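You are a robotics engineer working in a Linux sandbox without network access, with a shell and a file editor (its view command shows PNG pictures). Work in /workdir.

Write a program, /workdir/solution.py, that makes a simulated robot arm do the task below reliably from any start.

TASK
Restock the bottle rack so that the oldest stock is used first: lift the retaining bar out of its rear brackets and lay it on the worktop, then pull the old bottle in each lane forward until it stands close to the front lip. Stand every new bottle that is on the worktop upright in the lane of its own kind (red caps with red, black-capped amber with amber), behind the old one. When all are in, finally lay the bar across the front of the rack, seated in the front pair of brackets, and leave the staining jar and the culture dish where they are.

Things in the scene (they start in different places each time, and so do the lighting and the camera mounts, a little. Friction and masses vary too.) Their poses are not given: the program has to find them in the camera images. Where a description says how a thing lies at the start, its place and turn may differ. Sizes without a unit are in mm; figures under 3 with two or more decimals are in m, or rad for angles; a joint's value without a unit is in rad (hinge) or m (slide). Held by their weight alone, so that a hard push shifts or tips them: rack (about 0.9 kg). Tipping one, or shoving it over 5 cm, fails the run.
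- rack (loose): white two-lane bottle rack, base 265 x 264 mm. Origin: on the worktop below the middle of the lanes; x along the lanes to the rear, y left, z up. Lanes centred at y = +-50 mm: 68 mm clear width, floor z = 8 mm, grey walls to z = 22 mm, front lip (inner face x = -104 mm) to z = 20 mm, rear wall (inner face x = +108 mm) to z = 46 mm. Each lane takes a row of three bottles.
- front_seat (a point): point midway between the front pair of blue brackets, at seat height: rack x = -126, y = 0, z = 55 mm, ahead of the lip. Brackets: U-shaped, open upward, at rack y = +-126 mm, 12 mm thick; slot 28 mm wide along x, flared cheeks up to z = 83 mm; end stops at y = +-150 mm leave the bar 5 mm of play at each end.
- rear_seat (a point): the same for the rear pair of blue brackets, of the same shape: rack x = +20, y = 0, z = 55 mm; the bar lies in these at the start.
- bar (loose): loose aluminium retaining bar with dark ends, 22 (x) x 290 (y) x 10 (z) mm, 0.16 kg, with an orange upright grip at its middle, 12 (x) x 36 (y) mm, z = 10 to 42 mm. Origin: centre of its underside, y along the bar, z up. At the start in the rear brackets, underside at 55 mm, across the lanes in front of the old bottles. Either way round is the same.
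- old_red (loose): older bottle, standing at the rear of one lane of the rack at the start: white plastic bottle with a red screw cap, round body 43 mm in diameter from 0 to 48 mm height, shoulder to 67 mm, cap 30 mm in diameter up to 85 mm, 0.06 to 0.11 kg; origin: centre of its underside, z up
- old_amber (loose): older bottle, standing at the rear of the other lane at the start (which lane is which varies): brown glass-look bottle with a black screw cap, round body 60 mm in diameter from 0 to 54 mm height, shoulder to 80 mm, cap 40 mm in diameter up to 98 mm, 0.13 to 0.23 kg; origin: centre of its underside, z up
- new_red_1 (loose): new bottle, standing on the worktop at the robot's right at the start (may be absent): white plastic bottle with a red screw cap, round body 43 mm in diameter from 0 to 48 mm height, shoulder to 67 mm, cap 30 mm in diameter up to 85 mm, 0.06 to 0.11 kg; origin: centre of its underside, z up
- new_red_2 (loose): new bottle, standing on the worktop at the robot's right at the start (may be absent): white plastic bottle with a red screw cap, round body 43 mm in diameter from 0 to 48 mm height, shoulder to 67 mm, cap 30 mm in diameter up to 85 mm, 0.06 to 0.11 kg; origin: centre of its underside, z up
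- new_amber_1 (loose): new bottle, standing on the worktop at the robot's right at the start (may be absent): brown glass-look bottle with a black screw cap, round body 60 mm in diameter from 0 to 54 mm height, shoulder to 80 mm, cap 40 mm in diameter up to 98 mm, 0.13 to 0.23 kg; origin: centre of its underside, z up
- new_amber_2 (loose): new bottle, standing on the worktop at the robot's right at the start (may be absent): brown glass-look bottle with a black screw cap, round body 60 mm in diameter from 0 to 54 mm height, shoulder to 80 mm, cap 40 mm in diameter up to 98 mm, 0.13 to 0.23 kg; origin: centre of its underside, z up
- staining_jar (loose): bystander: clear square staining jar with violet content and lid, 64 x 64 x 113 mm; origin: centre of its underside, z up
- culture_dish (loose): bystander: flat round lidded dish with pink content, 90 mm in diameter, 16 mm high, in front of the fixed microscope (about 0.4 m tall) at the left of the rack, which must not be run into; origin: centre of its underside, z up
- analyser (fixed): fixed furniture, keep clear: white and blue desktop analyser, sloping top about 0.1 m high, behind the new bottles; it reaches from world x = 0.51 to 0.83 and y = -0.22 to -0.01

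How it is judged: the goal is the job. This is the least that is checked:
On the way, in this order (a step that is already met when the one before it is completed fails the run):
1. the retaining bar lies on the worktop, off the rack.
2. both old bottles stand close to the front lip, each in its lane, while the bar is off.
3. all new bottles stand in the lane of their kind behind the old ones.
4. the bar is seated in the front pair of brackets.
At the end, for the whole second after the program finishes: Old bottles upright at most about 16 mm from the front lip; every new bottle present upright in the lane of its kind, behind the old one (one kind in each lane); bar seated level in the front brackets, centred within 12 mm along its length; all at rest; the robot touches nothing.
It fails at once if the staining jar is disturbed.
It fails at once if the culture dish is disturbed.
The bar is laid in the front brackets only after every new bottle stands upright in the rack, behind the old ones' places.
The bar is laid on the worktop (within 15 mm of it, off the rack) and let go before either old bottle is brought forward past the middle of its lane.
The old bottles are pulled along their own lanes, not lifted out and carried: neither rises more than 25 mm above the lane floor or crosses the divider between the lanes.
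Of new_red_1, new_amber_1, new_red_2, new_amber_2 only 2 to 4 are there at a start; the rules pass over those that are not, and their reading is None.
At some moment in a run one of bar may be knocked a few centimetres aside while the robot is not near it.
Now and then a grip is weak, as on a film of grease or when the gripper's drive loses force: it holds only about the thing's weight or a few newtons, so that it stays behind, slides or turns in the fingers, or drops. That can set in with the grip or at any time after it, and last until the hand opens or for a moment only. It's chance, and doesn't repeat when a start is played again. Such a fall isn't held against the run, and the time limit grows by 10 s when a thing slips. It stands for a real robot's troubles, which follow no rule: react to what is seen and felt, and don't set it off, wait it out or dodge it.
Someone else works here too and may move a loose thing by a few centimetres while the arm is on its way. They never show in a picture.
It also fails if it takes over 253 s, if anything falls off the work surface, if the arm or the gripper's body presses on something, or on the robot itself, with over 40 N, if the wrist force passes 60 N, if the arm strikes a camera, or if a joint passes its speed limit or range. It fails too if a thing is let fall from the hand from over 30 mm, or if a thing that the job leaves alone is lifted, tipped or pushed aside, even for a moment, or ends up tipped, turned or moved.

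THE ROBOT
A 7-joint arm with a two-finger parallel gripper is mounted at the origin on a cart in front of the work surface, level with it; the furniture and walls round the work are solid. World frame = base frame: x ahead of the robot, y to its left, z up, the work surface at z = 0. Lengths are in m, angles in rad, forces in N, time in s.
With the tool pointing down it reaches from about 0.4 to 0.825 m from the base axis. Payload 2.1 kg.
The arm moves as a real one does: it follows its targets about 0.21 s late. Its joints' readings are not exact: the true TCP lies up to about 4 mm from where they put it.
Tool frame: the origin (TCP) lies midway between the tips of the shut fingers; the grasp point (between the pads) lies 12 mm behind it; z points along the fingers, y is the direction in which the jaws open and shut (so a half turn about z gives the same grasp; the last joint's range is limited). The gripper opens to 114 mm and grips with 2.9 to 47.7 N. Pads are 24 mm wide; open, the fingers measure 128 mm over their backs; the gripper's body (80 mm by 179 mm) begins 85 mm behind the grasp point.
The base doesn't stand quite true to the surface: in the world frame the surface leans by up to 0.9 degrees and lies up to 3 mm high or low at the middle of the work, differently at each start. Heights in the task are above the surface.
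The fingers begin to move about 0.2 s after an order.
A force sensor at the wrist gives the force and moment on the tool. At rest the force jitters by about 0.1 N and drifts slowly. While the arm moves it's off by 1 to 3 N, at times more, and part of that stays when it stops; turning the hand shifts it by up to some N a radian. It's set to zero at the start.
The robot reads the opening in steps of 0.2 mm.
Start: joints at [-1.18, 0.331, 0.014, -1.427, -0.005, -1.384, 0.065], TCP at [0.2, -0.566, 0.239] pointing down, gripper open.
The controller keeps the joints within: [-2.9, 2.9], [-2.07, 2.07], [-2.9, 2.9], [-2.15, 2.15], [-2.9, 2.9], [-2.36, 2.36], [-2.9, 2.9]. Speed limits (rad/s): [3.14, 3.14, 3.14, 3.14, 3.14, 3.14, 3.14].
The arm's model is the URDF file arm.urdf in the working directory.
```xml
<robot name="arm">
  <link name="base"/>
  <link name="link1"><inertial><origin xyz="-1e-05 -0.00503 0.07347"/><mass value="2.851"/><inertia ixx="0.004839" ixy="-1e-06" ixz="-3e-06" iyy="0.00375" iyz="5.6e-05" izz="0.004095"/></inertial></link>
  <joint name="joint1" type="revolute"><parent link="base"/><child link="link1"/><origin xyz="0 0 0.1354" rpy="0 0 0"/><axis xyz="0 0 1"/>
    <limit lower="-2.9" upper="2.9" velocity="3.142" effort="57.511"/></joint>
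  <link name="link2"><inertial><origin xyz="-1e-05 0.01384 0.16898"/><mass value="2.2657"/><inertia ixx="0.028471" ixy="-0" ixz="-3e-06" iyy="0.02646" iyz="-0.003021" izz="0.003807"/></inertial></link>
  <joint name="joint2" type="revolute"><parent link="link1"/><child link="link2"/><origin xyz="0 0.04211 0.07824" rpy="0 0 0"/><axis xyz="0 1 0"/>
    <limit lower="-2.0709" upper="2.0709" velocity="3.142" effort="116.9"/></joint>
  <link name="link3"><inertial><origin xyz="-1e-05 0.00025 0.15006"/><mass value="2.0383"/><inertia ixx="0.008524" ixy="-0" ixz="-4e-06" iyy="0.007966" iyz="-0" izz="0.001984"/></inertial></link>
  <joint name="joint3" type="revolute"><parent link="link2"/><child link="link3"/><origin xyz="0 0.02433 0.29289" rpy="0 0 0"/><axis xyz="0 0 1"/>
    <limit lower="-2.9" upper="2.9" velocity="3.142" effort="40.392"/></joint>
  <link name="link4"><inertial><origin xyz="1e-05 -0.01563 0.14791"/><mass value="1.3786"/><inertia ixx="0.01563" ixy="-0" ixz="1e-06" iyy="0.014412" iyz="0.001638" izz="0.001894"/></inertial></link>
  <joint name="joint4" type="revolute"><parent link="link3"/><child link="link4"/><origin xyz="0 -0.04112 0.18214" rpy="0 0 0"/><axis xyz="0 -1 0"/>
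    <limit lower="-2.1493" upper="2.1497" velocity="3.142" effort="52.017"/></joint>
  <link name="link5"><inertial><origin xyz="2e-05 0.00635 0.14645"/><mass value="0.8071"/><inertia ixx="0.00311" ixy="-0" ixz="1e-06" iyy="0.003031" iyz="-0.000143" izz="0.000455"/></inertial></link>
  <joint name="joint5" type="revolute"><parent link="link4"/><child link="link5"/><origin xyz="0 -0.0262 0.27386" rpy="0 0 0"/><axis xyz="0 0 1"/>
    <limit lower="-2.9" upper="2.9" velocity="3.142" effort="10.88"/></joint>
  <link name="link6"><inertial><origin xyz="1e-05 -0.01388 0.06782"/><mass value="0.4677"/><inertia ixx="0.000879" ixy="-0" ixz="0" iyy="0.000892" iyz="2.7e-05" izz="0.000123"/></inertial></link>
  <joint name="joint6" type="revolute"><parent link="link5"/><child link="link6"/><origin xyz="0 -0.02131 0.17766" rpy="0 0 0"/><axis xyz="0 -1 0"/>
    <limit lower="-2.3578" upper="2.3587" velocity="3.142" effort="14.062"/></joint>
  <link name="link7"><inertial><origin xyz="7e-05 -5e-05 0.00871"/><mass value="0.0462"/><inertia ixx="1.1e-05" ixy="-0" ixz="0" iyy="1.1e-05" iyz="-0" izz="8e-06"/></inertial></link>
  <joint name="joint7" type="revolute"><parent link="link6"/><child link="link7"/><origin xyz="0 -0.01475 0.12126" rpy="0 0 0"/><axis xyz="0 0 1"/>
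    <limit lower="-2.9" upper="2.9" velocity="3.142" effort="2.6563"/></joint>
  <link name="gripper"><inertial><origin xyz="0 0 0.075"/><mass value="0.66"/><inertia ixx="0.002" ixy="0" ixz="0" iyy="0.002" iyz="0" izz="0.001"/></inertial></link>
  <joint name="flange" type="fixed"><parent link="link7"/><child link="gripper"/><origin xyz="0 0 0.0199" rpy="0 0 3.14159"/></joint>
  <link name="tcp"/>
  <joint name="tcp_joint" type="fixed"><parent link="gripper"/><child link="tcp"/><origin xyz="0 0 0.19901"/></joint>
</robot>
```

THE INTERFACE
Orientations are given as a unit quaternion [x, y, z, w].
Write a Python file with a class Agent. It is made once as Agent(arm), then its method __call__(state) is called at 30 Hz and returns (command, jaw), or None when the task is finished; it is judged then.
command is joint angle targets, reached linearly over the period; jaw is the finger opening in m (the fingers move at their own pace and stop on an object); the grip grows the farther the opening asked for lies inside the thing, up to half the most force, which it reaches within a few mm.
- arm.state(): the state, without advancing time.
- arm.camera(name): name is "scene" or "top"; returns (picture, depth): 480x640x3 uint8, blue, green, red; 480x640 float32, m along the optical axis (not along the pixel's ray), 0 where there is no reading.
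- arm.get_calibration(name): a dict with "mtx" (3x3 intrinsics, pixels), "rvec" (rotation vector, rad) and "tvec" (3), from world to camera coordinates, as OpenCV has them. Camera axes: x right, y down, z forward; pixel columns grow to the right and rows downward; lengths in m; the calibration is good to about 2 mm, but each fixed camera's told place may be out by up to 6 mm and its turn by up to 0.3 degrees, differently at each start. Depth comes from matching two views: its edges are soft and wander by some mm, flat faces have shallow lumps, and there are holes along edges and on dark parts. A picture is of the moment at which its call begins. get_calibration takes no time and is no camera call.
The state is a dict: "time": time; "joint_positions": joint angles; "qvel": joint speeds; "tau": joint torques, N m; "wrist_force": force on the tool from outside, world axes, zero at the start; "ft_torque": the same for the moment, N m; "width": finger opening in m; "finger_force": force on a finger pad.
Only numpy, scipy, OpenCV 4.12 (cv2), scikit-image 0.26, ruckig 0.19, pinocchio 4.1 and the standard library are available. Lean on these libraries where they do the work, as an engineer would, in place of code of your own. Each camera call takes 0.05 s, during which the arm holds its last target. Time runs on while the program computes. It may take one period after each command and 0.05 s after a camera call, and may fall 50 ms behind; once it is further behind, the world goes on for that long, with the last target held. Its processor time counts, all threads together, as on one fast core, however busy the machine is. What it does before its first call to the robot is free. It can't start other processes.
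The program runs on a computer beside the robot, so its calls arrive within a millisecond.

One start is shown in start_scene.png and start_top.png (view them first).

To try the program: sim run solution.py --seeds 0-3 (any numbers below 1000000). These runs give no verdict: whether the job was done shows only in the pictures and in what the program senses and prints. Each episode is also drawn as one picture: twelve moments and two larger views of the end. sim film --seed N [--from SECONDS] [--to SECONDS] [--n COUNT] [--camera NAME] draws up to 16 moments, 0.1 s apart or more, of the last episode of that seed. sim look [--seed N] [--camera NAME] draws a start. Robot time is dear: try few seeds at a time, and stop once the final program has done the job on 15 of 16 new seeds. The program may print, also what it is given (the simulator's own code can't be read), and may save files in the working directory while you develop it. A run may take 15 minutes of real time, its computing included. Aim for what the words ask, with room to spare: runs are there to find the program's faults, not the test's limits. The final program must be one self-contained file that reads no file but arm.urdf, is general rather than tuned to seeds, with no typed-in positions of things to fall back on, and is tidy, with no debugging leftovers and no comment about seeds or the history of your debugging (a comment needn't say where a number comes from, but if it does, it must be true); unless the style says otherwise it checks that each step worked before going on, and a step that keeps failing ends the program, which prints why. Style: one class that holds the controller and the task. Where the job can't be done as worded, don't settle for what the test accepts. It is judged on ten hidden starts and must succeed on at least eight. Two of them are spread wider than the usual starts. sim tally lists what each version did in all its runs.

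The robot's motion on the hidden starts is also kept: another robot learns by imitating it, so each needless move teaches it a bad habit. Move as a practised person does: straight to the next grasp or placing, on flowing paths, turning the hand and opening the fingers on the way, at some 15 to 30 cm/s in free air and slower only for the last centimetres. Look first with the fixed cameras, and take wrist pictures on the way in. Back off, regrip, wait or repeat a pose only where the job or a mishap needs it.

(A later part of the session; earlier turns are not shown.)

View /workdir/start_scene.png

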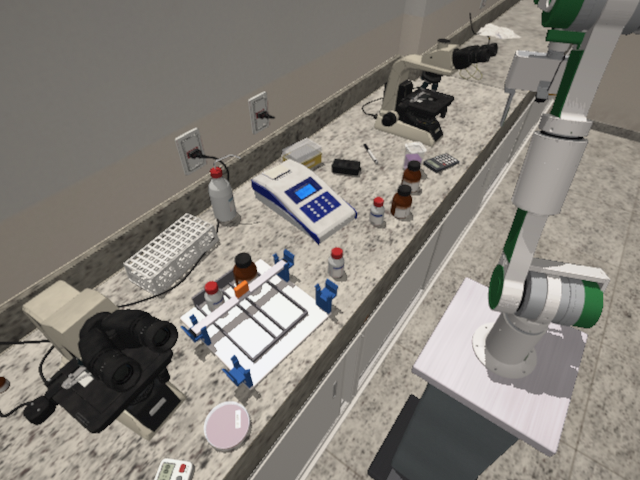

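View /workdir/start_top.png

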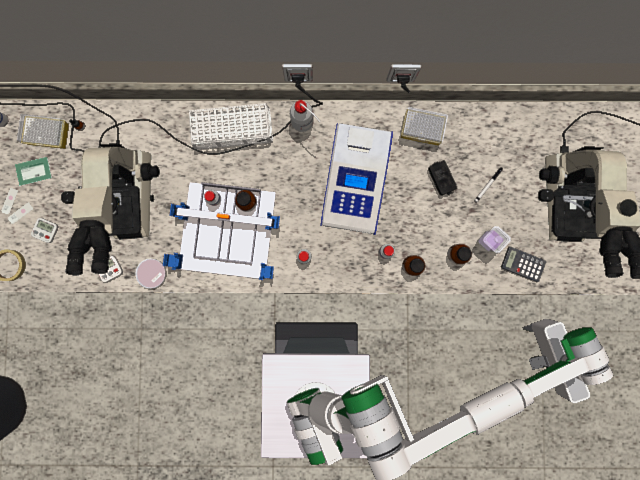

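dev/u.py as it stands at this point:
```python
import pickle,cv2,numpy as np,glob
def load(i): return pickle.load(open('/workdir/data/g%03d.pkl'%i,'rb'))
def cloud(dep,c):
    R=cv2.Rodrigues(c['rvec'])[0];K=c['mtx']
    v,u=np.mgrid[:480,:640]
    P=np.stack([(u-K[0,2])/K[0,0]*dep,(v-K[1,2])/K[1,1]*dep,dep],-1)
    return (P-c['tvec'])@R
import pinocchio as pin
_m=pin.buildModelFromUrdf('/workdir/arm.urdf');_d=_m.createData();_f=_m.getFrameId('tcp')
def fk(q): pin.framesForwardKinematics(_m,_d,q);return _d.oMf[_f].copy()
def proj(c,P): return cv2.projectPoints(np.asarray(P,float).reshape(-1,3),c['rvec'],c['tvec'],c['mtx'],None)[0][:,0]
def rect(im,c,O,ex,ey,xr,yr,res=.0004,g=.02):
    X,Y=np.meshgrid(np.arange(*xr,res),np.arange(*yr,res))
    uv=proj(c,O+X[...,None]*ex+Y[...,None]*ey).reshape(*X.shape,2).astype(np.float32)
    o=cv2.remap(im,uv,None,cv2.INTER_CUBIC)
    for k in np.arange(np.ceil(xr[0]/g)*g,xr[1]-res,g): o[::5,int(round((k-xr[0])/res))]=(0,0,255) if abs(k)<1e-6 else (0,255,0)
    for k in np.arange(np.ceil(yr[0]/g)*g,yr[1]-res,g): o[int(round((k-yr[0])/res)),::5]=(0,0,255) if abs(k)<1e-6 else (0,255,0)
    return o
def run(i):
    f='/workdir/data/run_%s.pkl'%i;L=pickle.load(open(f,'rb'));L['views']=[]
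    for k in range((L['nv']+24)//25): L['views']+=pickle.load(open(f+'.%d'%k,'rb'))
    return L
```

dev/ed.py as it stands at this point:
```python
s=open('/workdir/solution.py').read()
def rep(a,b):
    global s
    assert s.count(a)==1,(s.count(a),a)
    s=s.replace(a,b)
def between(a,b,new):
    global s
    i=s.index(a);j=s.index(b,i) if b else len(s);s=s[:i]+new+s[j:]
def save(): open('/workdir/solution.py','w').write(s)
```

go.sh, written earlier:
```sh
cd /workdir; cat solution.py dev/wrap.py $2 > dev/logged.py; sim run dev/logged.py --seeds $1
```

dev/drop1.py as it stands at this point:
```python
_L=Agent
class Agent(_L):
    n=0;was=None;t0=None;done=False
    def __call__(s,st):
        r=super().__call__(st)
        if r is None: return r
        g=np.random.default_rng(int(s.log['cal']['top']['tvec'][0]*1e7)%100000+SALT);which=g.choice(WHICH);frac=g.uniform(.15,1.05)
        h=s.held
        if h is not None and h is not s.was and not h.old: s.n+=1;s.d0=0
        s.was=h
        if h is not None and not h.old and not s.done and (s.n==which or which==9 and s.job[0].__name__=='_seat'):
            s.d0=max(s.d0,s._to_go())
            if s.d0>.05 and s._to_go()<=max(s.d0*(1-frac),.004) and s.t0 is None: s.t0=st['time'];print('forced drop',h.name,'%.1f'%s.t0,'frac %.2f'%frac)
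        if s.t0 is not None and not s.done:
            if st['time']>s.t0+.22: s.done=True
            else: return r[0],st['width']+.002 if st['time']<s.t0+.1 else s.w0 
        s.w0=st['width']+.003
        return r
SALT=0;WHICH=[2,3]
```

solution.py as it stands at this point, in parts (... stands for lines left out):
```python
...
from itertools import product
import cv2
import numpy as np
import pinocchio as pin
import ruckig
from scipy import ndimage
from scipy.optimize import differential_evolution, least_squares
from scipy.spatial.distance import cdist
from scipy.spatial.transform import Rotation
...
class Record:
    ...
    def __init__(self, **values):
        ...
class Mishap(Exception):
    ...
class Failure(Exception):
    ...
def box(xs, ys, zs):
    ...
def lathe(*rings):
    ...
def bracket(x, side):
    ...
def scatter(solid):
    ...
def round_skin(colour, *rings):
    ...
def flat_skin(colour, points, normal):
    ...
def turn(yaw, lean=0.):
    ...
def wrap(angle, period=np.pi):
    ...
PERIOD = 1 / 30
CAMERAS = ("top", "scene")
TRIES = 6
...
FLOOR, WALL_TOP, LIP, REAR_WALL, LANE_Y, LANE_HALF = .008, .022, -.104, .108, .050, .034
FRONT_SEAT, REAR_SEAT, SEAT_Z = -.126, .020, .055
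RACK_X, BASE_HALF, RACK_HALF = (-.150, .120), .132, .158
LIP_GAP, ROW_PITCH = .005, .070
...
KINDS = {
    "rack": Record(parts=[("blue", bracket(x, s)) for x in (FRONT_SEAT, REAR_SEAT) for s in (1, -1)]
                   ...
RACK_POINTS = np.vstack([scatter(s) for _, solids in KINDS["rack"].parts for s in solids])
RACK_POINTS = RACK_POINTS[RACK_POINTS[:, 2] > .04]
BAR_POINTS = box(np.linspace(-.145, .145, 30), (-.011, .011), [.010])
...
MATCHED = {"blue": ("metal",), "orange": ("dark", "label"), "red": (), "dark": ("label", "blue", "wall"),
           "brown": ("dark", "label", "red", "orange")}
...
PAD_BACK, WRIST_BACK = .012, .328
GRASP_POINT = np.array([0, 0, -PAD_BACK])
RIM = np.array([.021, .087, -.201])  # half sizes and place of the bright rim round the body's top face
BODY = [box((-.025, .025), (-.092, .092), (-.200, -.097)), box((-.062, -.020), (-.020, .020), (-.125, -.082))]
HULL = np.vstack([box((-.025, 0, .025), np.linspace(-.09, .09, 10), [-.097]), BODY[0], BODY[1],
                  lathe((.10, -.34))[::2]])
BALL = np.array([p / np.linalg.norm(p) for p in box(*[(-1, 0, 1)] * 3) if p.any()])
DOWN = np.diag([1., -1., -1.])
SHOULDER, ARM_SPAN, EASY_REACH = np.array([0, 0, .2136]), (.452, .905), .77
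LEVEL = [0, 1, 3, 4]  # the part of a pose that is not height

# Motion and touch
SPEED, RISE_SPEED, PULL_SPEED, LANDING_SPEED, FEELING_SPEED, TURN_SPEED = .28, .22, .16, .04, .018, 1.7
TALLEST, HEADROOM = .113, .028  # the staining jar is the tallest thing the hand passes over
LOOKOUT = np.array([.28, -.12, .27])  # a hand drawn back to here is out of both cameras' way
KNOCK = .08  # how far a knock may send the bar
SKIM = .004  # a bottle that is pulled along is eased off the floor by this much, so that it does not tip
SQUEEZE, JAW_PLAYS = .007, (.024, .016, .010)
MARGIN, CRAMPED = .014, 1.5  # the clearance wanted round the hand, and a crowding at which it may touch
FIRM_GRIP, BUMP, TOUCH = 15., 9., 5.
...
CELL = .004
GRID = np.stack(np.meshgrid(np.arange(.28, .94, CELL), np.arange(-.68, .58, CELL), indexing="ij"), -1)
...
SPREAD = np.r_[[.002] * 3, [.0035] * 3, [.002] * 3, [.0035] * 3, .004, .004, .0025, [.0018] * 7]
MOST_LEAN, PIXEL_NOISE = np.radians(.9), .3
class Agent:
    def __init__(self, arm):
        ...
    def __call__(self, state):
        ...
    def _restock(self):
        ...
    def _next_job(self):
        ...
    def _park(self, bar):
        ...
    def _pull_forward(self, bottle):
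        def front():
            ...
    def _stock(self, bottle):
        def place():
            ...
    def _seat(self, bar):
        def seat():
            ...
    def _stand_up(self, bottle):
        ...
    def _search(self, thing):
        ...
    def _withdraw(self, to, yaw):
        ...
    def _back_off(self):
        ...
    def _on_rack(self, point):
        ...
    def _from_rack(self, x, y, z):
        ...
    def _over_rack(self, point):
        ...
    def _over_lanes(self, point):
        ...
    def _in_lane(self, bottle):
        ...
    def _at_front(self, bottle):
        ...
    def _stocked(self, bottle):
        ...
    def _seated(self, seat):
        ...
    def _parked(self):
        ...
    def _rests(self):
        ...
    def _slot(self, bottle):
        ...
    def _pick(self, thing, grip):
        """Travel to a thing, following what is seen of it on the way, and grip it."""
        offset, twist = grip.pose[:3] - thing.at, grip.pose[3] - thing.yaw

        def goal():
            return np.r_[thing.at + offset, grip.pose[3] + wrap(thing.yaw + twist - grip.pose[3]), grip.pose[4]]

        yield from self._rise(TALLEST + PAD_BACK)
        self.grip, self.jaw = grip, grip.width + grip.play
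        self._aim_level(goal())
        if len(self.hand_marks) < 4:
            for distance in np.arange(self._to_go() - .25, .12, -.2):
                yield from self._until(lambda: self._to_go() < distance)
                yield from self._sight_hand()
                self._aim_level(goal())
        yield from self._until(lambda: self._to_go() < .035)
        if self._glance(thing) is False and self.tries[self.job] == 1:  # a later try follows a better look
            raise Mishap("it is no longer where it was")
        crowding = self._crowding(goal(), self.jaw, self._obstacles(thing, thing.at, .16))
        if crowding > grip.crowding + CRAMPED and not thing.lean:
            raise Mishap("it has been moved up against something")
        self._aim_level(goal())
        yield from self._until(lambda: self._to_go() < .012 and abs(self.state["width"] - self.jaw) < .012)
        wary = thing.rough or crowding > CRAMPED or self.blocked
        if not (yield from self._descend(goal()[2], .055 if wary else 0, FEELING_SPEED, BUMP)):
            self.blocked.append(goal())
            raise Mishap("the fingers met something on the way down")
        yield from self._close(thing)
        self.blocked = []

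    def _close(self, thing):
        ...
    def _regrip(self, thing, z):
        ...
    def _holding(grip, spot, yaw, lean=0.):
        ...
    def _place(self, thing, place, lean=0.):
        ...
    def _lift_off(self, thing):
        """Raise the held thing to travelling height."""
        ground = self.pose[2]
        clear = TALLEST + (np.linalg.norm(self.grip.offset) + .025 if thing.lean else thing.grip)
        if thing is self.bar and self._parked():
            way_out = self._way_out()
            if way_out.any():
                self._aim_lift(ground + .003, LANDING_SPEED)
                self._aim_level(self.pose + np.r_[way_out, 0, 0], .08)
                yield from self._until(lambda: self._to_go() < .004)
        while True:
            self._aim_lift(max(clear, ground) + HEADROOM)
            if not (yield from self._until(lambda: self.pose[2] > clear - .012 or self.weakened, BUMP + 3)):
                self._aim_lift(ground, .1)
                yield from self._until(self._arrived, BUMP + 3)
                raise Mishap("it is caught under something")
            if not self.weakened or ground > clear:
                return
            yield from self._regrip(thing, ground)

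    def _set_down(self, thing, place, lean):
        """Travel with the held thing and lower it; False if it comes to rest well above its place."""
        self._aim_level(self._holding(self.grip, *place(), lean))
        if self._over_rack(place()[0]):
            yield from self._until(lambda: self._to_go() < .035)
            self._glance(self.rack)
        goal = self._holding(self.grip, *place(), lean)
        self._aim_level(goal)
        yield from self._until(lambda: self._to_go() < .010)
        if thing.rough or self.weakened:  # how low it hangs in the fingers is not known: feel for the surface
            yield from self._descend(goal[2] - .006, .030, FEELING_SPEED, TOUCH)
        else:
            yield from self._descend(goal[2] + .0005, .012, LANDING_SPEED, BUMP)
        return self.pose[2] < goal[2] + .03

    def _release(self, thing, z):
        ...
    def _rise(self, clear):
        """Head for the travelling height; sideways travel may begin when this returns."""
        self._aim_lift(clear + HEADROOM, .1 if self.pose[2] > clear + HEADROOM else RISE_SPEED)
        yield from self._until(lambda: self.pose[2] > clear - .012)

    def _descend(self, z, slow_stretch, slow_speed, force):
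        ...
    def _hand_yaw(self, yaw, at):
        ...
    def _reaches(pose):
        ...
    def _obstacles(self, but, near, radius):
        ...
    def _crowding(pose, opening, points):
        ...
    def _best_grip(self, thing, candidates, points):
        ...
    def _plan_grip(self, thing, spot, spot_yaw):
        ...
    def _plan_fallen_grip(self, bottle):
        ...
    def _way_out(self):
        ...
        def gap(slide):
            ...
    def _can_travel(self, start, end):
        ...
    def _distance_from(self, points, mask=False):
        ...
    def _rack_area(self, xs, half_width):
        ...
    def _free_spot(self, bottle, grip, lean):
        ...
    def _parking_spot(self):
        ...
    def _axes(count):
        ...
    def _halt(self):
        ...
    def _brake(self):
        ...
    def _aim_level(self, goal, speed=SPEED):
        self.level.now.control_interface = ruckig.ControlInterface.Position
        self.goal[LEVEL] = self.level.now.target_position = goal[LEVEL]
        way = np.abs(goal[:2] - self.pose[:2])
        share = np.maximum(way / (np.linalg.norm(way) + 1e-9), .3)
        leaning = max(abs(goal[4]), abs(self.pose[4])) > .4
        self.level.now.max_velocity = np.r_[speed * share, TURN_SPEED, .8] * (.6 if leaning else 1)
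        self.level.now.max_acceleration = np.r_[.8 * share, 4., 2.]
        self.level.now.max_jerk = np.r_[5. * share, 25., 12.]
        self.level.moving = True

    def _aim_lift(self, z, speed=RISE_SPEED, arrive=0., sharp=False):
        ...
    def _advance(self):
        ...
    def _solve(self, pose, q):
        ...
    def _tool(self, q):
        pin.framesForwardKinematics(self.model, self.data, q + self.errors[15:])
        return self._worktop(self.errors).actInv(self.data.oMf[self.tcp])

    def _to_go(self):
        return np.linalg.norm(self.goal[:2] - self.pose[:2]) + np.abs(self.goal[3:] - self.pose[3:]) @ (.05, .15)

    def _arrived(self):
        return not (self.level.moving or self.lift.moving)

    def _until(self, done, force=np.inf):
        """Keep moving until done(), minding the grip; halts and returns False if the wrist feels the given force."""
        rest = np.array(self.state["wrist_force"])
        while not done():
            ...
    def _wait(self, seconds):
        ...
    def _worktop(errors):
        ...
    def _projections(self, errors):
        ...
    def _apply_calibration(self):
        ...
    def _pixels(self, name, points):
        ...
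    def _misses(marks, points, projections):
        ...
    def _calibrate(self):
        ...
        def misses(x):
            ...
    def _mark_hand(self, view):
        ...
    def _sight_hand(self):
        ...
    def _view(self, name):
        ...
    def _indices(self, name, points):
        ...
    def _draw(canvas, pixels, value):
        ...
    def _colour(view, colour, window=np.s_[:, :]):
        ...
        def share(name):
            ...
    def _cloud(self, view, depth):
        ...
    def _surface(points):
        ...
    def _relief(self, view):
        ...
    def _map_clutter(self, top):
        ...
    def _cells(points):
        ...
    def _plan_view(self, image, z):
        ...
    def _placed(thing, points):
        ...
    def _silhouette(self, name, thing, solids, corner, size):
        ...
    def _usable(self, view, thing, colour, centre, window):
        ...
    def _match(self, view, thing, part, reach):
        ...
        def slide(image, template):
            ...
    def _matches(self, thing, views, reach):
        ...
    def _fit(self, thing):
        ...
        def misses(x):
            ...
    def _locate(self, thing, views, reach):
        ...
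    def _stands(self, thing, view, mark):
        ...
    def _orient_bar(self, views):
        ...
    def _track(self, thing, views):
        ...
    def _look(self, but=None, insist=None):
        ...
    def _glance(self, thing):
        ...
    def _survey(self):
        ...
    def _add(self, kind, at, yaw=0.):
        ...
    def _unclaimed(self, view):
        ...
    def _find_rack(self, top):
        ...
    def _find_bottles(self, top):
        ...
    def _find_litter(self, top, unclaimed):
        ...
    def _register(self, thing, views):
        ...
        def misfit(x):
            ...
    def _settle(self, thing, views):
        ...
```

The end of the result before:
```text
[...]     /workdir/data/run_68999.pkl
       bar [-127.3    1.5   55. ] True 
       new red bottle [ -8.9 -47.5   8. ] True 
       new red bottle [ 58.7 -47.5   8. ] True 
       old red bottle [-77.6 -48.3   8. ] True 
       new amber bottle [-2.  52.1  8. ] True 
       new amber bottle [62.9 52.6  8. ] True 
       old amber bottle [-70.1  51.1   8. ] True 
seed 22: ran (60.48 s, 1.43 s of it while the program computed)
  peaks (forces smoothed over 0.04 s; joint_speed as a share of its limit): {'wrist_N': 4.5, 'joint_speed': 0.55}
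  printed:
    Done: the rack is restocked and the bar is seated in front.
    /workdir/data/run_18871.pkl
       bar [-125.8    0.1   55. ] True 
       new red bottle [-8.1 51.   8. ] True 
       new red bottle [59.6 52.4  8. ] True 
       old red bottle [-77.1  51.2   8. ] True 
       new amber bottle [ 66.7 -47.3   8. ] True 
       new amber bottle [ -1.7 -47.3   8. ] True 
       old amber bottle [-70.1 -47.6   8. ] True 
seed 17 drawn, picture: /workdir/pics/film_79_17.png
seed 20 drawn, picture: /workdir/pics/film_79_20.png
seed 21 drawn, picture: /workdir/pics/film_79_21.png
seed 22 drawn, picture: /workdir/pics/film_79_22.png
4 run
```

```bash
cd /workdir; cat > dev/sp.py <<'E'
import sys
from u import *
out=[]
for r in sys.argv[1:]:
    L=pickle.load(open('/workdir/data/run_%s.pkl'%r,'rb'));T=L['ticks'];t=np.array([x[0]['time'] for x in T]);P=np.array([fk(x[0]['joint_positions']).translation for x in T]);v=np.linalg.norm(np.diff(P,axis=0),axis=1)/np.diff(t)
    im=np.full((400,2000,3),255,np.uint8)
    for k in range(0,70,5): cv2.line(im,(k*30,0),(k*30,400),(220,220,220))
    for k in (.1,.2,.3): cv2.line(im,(0,390-int(k*1000)),(2000,390-int(k*1000)),(220,220,220))
    for y,c in (np.r_[0,v],(255,0,0)),(P[:,2],(0,150,0)),(np.array([x[0]['width'] for x in T]),(0,0,255)),(np.array([x[0]['joint_positions'][6] for x in T])/20+.2,(0,0,0)):
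        cv2.polylines(im,[np.c_[t*30,390-y*1000].astype(np.int32)],False,c,1,16)
    out.append(im)
cv2.imwrite('pics/g.png',np.vstack(out))
E
python3 dev/sp.py 13842 26226 68999 18871
```

View /workdir/pics/g.png

View /workdir/pics/film_79_21.png

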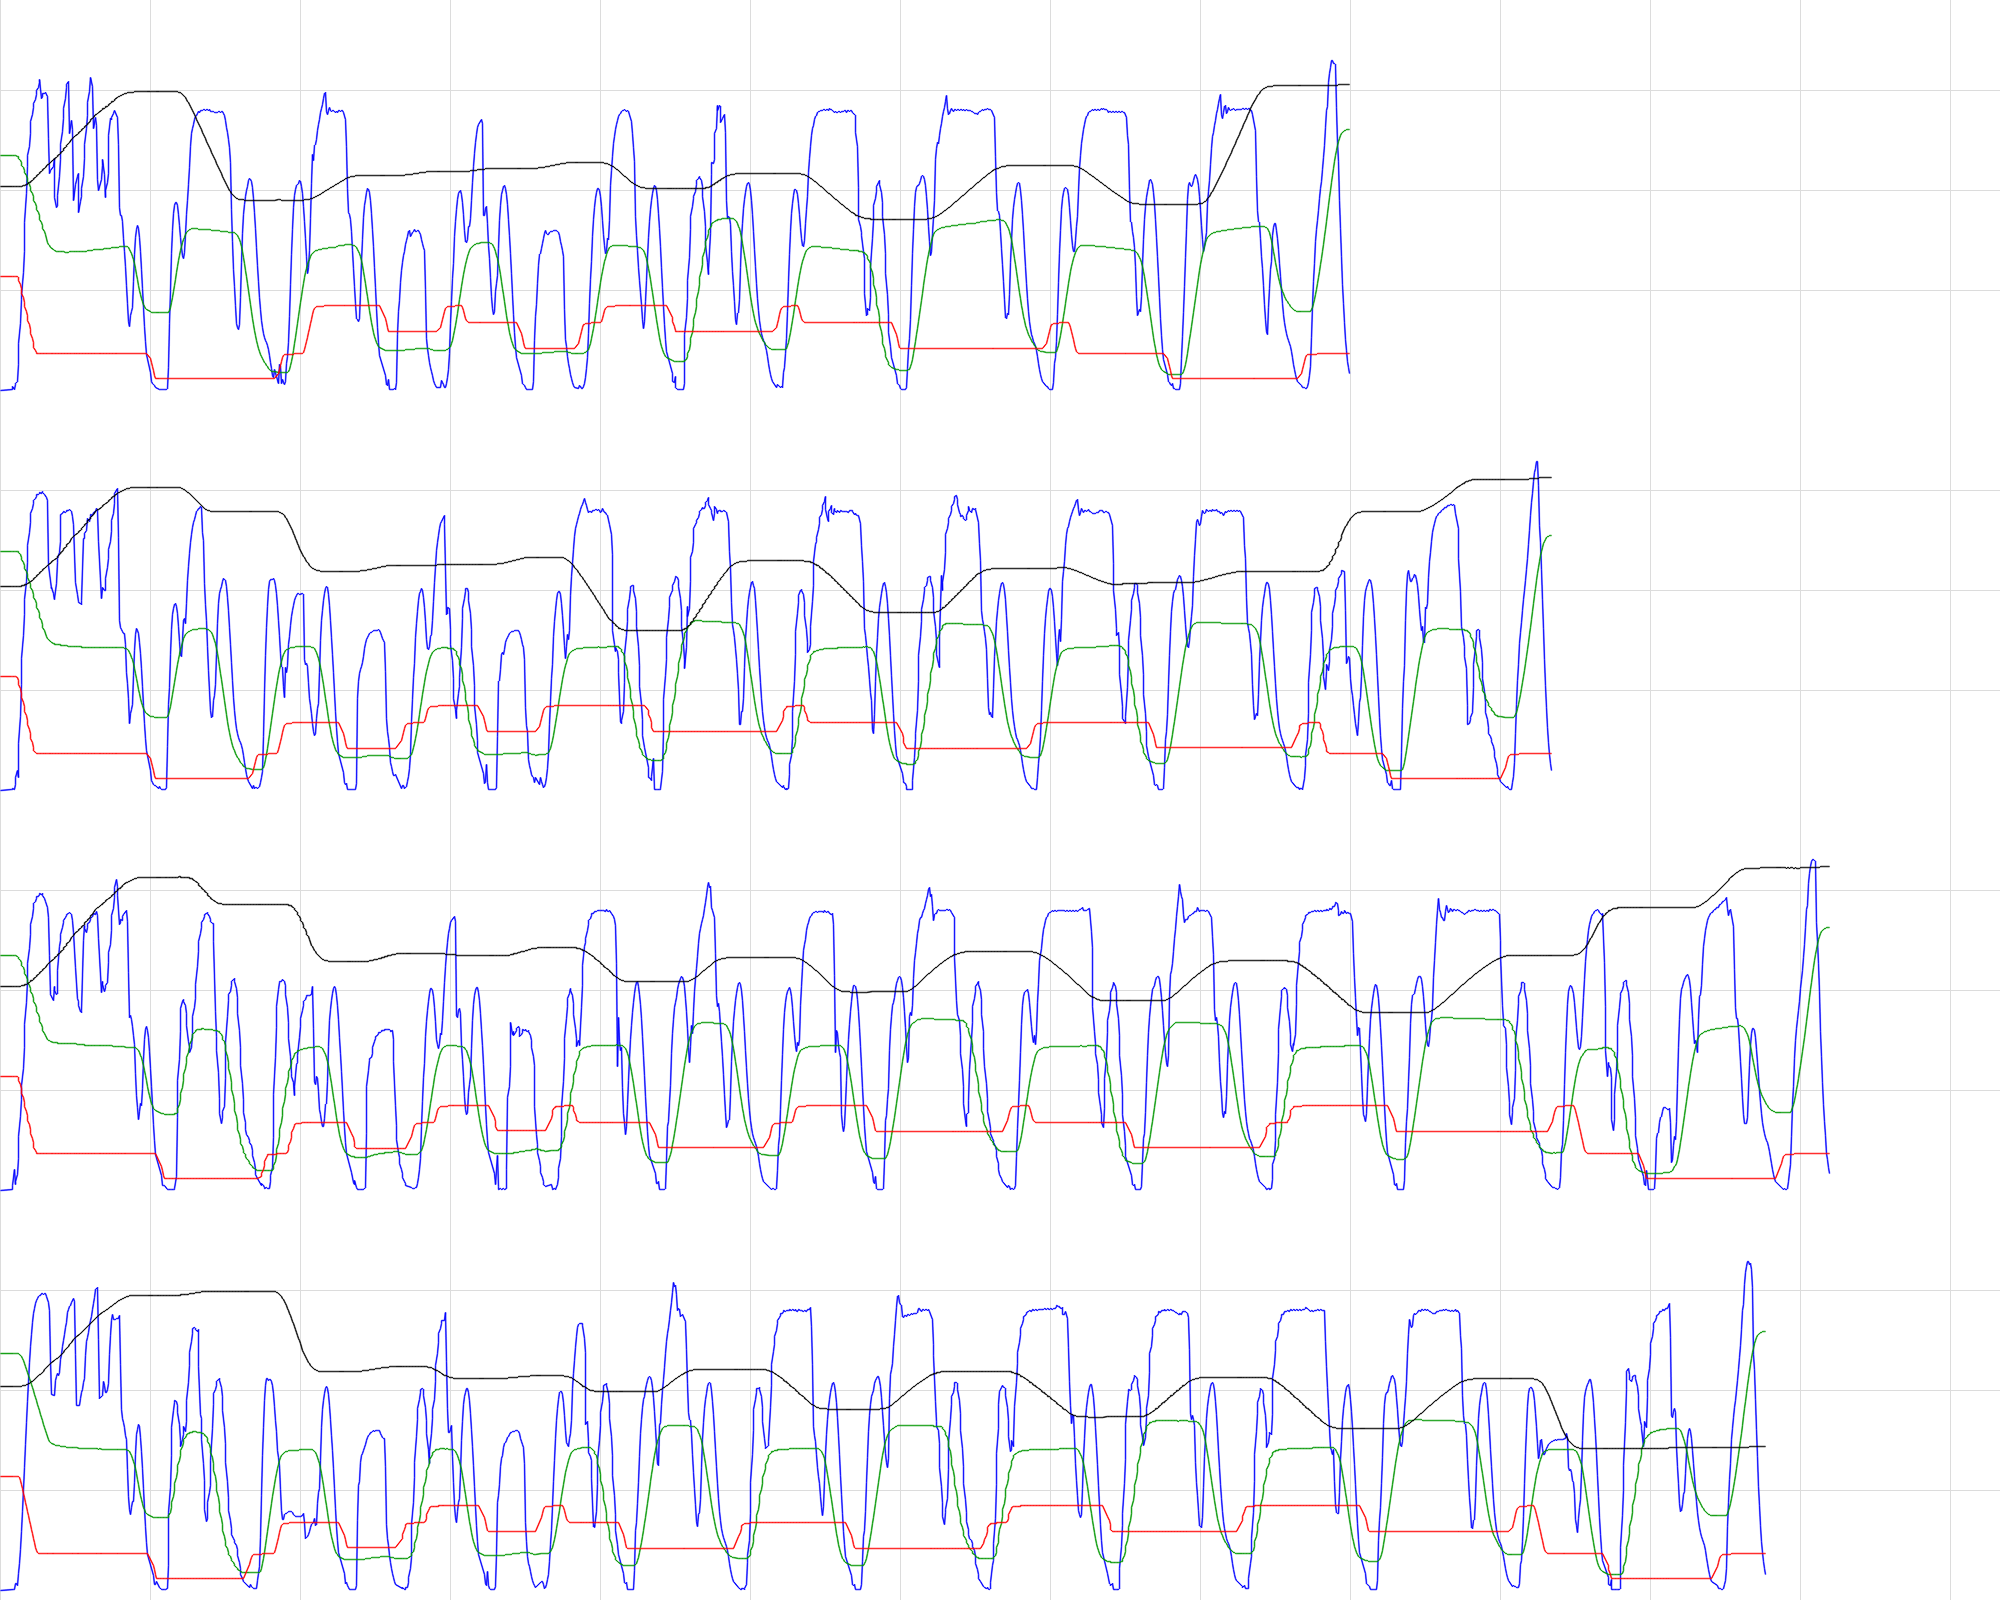

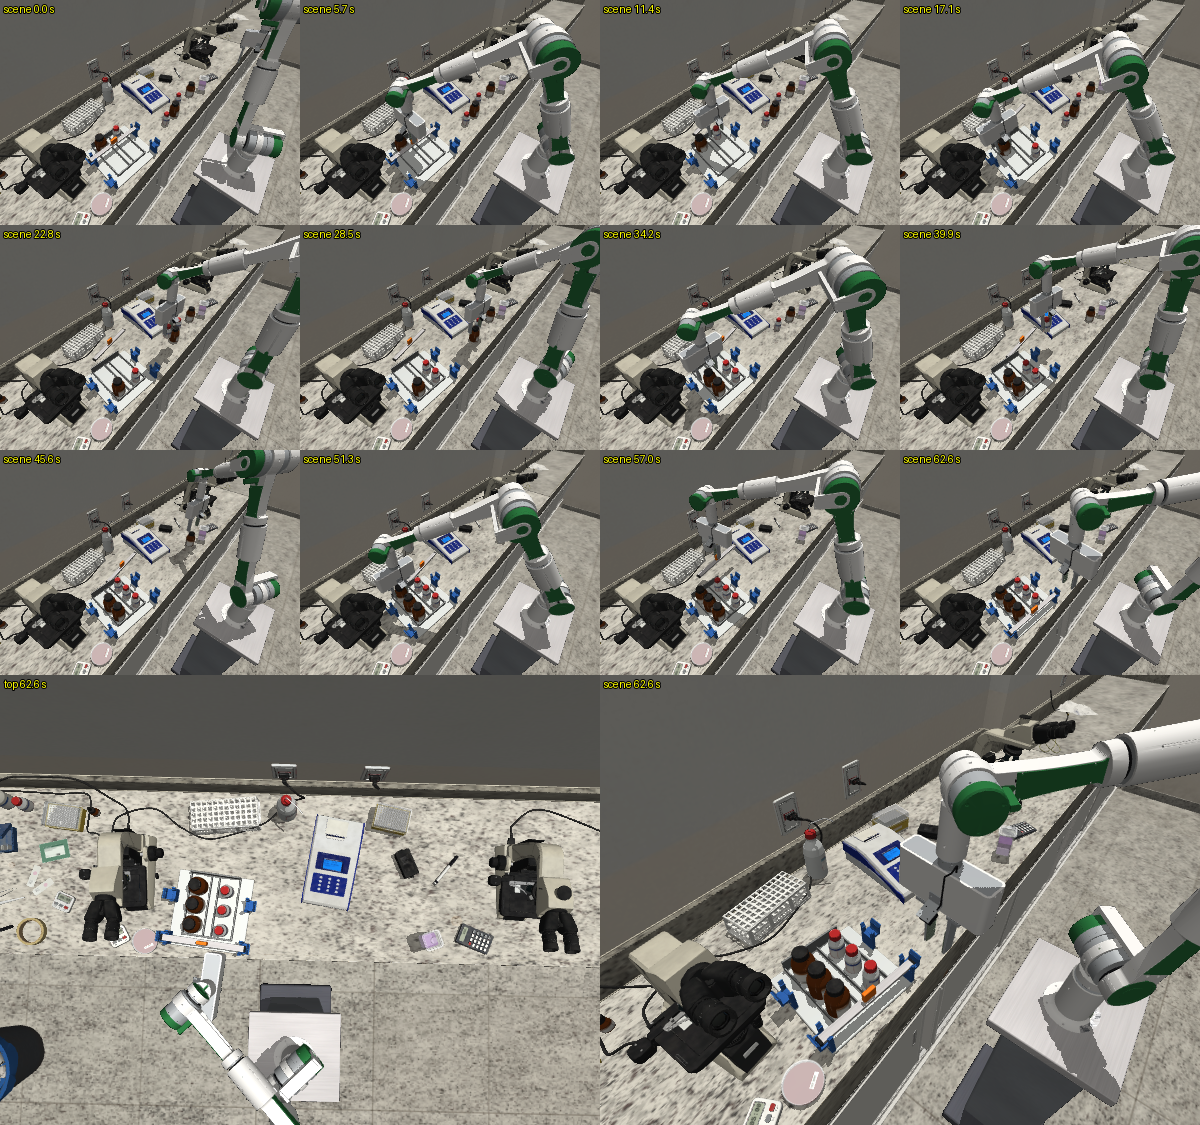

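```bash
cd /workdir/dev; python3 - <<'E'
from ed import *
rep('''        yield from self._until(lambda: self._to_go() < .035)
        if self._glance(thing)''','''        yield from self._until(self._closing_in)
        if self._glance(thing)''')
rep("lambda: self._to_go() < .012 and abs(","lambda: self._closing_in() and abs(")
rep('''            yield from self._until(lambda: self._to_go() < .035)
            self._glance(self.rack)''','''            yield from self._until(self._closing_in)
            self._glance(self.rack)''')
rep("yield from self._until(lambda: self._to_go() < .010)","yield from self._until(self._closing_in)")
rep("self.pose[2] > clear - .012 or self.weakened","self.pose[2] > clear - HEADROOM or self.weakened")
rep("yield from self._until(lambda: self.pose[2] > clear - .012)","yield from self._until(lambda: self.pose[2] > clear - HEADROOM)")
rep('''    def _arrived(self):
''','''    def _closing_in(self):
        """Whether the sideways motion will end before a descent that begins now has used up the headroom."""
        rest = ruckig.Trajectory(len(LEVEL))
        self.level.generator.calculate(self.level.now, rest)
        return rest.duration < .42

    def _arrived(self):
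''')
rep(".04, .018, 1.7",".04, .018, 2.")
rep("np.r_[.8 * share, 4., 2.]","np.r_[.8 * share, 5., 2.]")
rep("np.r_[5. * share, 25., 12.]","np.r_[5. * share, 30., 12.]")
save()
E
cd ..; (cat dev/drop.py; echo "SALT=0;WHICH=[2,3]") > dev/drop1.py; bash dev/go.sh 4,7,8,9 dev/drop1.py
```

```text
seed 4: ran (90.98 s, 8.55 s of it while the program computed)
  peaks (forces smoothed over 0.04 s; joint_speed as a share of its limit): {'wrist_N': 14.54, 'joint_speed': 0.56}
  printed:
    forced drop new red bottle 30.3 frac 0.35
    30.9 s, new red bottle: it slipped from the fingers
    reg True [469.2 127.3  29.5] [300.2  90. ] True 
    38.0 s, new red bottle: the fingers met something on the way down
    reg True [467.7 125.   29.5] [302.4  90. ] True 
    48.4 s, new red bottle: the fingers did not close on it
    reg True [474.5 127.7  29.5] [298.1  90. ] True 
    57.9 s, new red bottle: the fingers met something on the way down
    reg True [518.6 -16.8  21.5] [95.2 90. ] True 
    66.6 s, new red bottle: the fingers met something on the way down
    reg True [500.  137.1  29.5] [277.5  90. ] True 
    76.5 s, new red bottle: the fingers met something on the way down
    reg True [481.7 133.2  29.5] [289.8  90. ] True 
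    88.2 s, new red bottle: it slipped from the fingers
    Stopped: the step 'search' keeps failing for the new red bottle.
    /workdir/data/run_48499.pkl
       bar [  26.5 -487.3    0. ] True 
       new red bottle [-118.2  -55.7   29.5] True LOST
       old red bottle [-76.9  50.9   8. ] True 
       new amber bottle [ 29. -53.   8.] True 
       old amber bottle [-31.4 -45.1   8. ] True 
seed 7: ran (89.83 s, 4.67 s of it while the program computed)
  peaks (forces smoothed over 0.04 s; joint_speed as a share of its limit): {'wrist_N': 9.87, 'joint_speed': 0.69}; upsets: ['bar knocked at 12.3 s']
  printed:
    reg True [671.7 299.3   0. ] [92.8  0. ] False 
    forced drop new amber bottle 25.1 frac 0.62
    25.8 s, new amber bottle: it slipped from the fingers
    reg True [469.8   8.   38. ] [105.7  90. ] True 
    reg True [ 434.1 -116.5   30. ] [77.6 90. ] True 
    reg True [442.4 -79.2   0. ] [105.4   0. ] False 
    Done: the rack is restocked and the bar is seated in front.
    /workdir/data/run_11894.pkl
       bar [-125.     0.5   55. ] True 
       new red bottle [-7.9 51.9  8. ] True 
       old red bottle [-76.9  52.    8. ] True 
       new amber bottle [ 68.6 -47.8   8. ] True 
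       new amber bottle [  2.2 -48.8   8. ] True 
       old amber bottle [-66.2 -46.5   8. ] True 
seed 8: ran (94.07 s, 3.65 s of it while the program computed)
  peaks (forces smoothed over 0.04 s; joint_speed as a share of its limit): {'wrist_N': 10.12, 'joint_speed': 0.63}; upsets: ['bar knocked at 24.7 s', 'new_red_1 was moved 16 mm at 65.7 s']
  printed:
    15.8 s, old amber bottle: the grip is weak, so it is renewed
    forced drop new red bottle 23.2 frac 0.34
    23.8 s, new red bottle: it slipped from the fingers
    reg True [438.5 -35.8  21.5] [212.8  90. ] True 
    reg True [457.7  36.   21.5] [272.1  90. ] True 
    reg True [461.4   4.2   0. ] [151.4   0. ] False 
    83.1 s, bar: the grip is weak, so it is renewed
    83.6 s, bar: it slipped from the fingers
    Done: the rack is restocked and the bar is seated in front.
    /workdir/data/run_9548.pkl
       bar [-125.7    0.8   55. ] True 
       new red bottle [ -8.1 -48.4   8. ] True 
       new red bottle [ 59.9 -49.4   8. ] True 
       old red bottle [-77.4 -48.5   8. ] True 
       new amber bottle [ 0.5 51.6  8. ] True 
       old amber bottle [-67.2  51.6   8. ] True 
seed 9: ran (67.92 s, 3.73 s of it while the program computed)
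  peaks (forces smoothed over 0.04 s; joint_speed as a share of its limit): {'wrist_N': 7.73, 'joint_speed': 0.61}; upsets: ['new_red_2 was moved 22 mm at 2.5 s', 'bar knocked at 41.4 s']
  printed:
    forced drop new amber bottle 28.6 frac 0.29
    29.1 s, new amber bottle: it slipped from the fingers
    reg True [435.5 -86.5  30. ] [179.  90.] True 
    reg True [440.2  22.   30. ] [268.9  90. ] True 
    reg True [462.3 -17.5   0. ] [-173.9    0. ] False 
    Traceback (most recent call last):
      File "/workdir/dev/logged.py", line 1362, in __call__
        try: r=super().__call__(st)
               ~~~~~~~~~~~~~~~~^^^^
      File "/workdir/dev/logged.py", line 172, in __call__
        next(self.script)
        ~~~~^^^^^^^^^^^^^
      File "/workdir/dev/logged.py", line 200, in _restock
        yield from step(thing)
      File "/workdir/dev/logged.py", line 261, in _stock
        yield from self._place(bottle, place)
      File "/workdir/dev/logged.py", line 433, in _place
        if (yield from self._set_down(thing, place, lean)):
            ^^^^^^^^^^^^^^^^^^^^^^^^^^^^^^^^^^^^^^^^^^^^^
      File "/workdir/dev/logged.py", line 470, in _set_down
        yield from self._until(self._closing_in)
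      File "/workdir/dev/logged.py", line 761, in _until
        while not done():
                  ~~~~^^
      File "/workdir/dev/logged.py", line 752, in _closing_in
        self.level.generator.calculate(self.level.now, rest)
        ~~~~~~~~~~~~~~~~~~~~~~~~~~~~~~^^^^^^^^^^^^^^^^^^^^^^
    ruckig.RuckigError: 
    [ruckig] error in step 2 in dof: 1 for t sync: 0.541785 input: 
    inp.synchronization = Synchronization.Phase
    inp.current_position = [0.5356686615666213, 0.1975705284432398, 0.08260674224070469, 1.980192786852e-17]
    inp.current_velocity = [0.09042722767509648, 0.2649960678674078, -0.0008582515725348031, -1.09290501139514e-16]
    inp.current_acceleration = [0, 0, 0, -1.886137365092312e-16]
    inp.target_position = [0.5616018207789431, 0.2735673868600025, 0.08236060868948337, 0]
    inp.target_velocity = [0, 0, 0, 0]
    inp.target_acceleration = [0, 0, 0, 0]
    inp.max_velocity = [0.09042722767509648, 0.2649960678674076, 2, 0.8]
    inp.max_acceleration = [0.2583635076431328, 0.7571316224783073, 5, 2]
    inp.max_jerk = [1.61477192276958, 4.732072640489421, 30, 12]
    inp.max_position = [inf, inf, inf, inf]
    inp.min_position = [-inf, -inf, -inf, -inf]
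    
    
    /workdir/data/run_73445.pkl
       bar [ 138.7 -131.     0. ] True 
       new red bottle [ -7.6 -49.3   8. ] True 
       old red bottle [-76.6 -48.3   8. ] True 
       new amber bottle [-122.1 -231.9    0. ] True 
       new amber bottle [-159.7 -581.1    0. ] True 
       old amber bottle [-69.9  50.    8. ] True 
seed 4 drawn, picture: /workdir/pics/film_83_4.png
seed 7 drawn, picture: /workdir/pics/film_83_7.png
seed 8 drawn, picture: /workdir/pics/film_83_8.png
seed 9 drawn, picture: /workdir/pics/film_83_9.png
4 run
```

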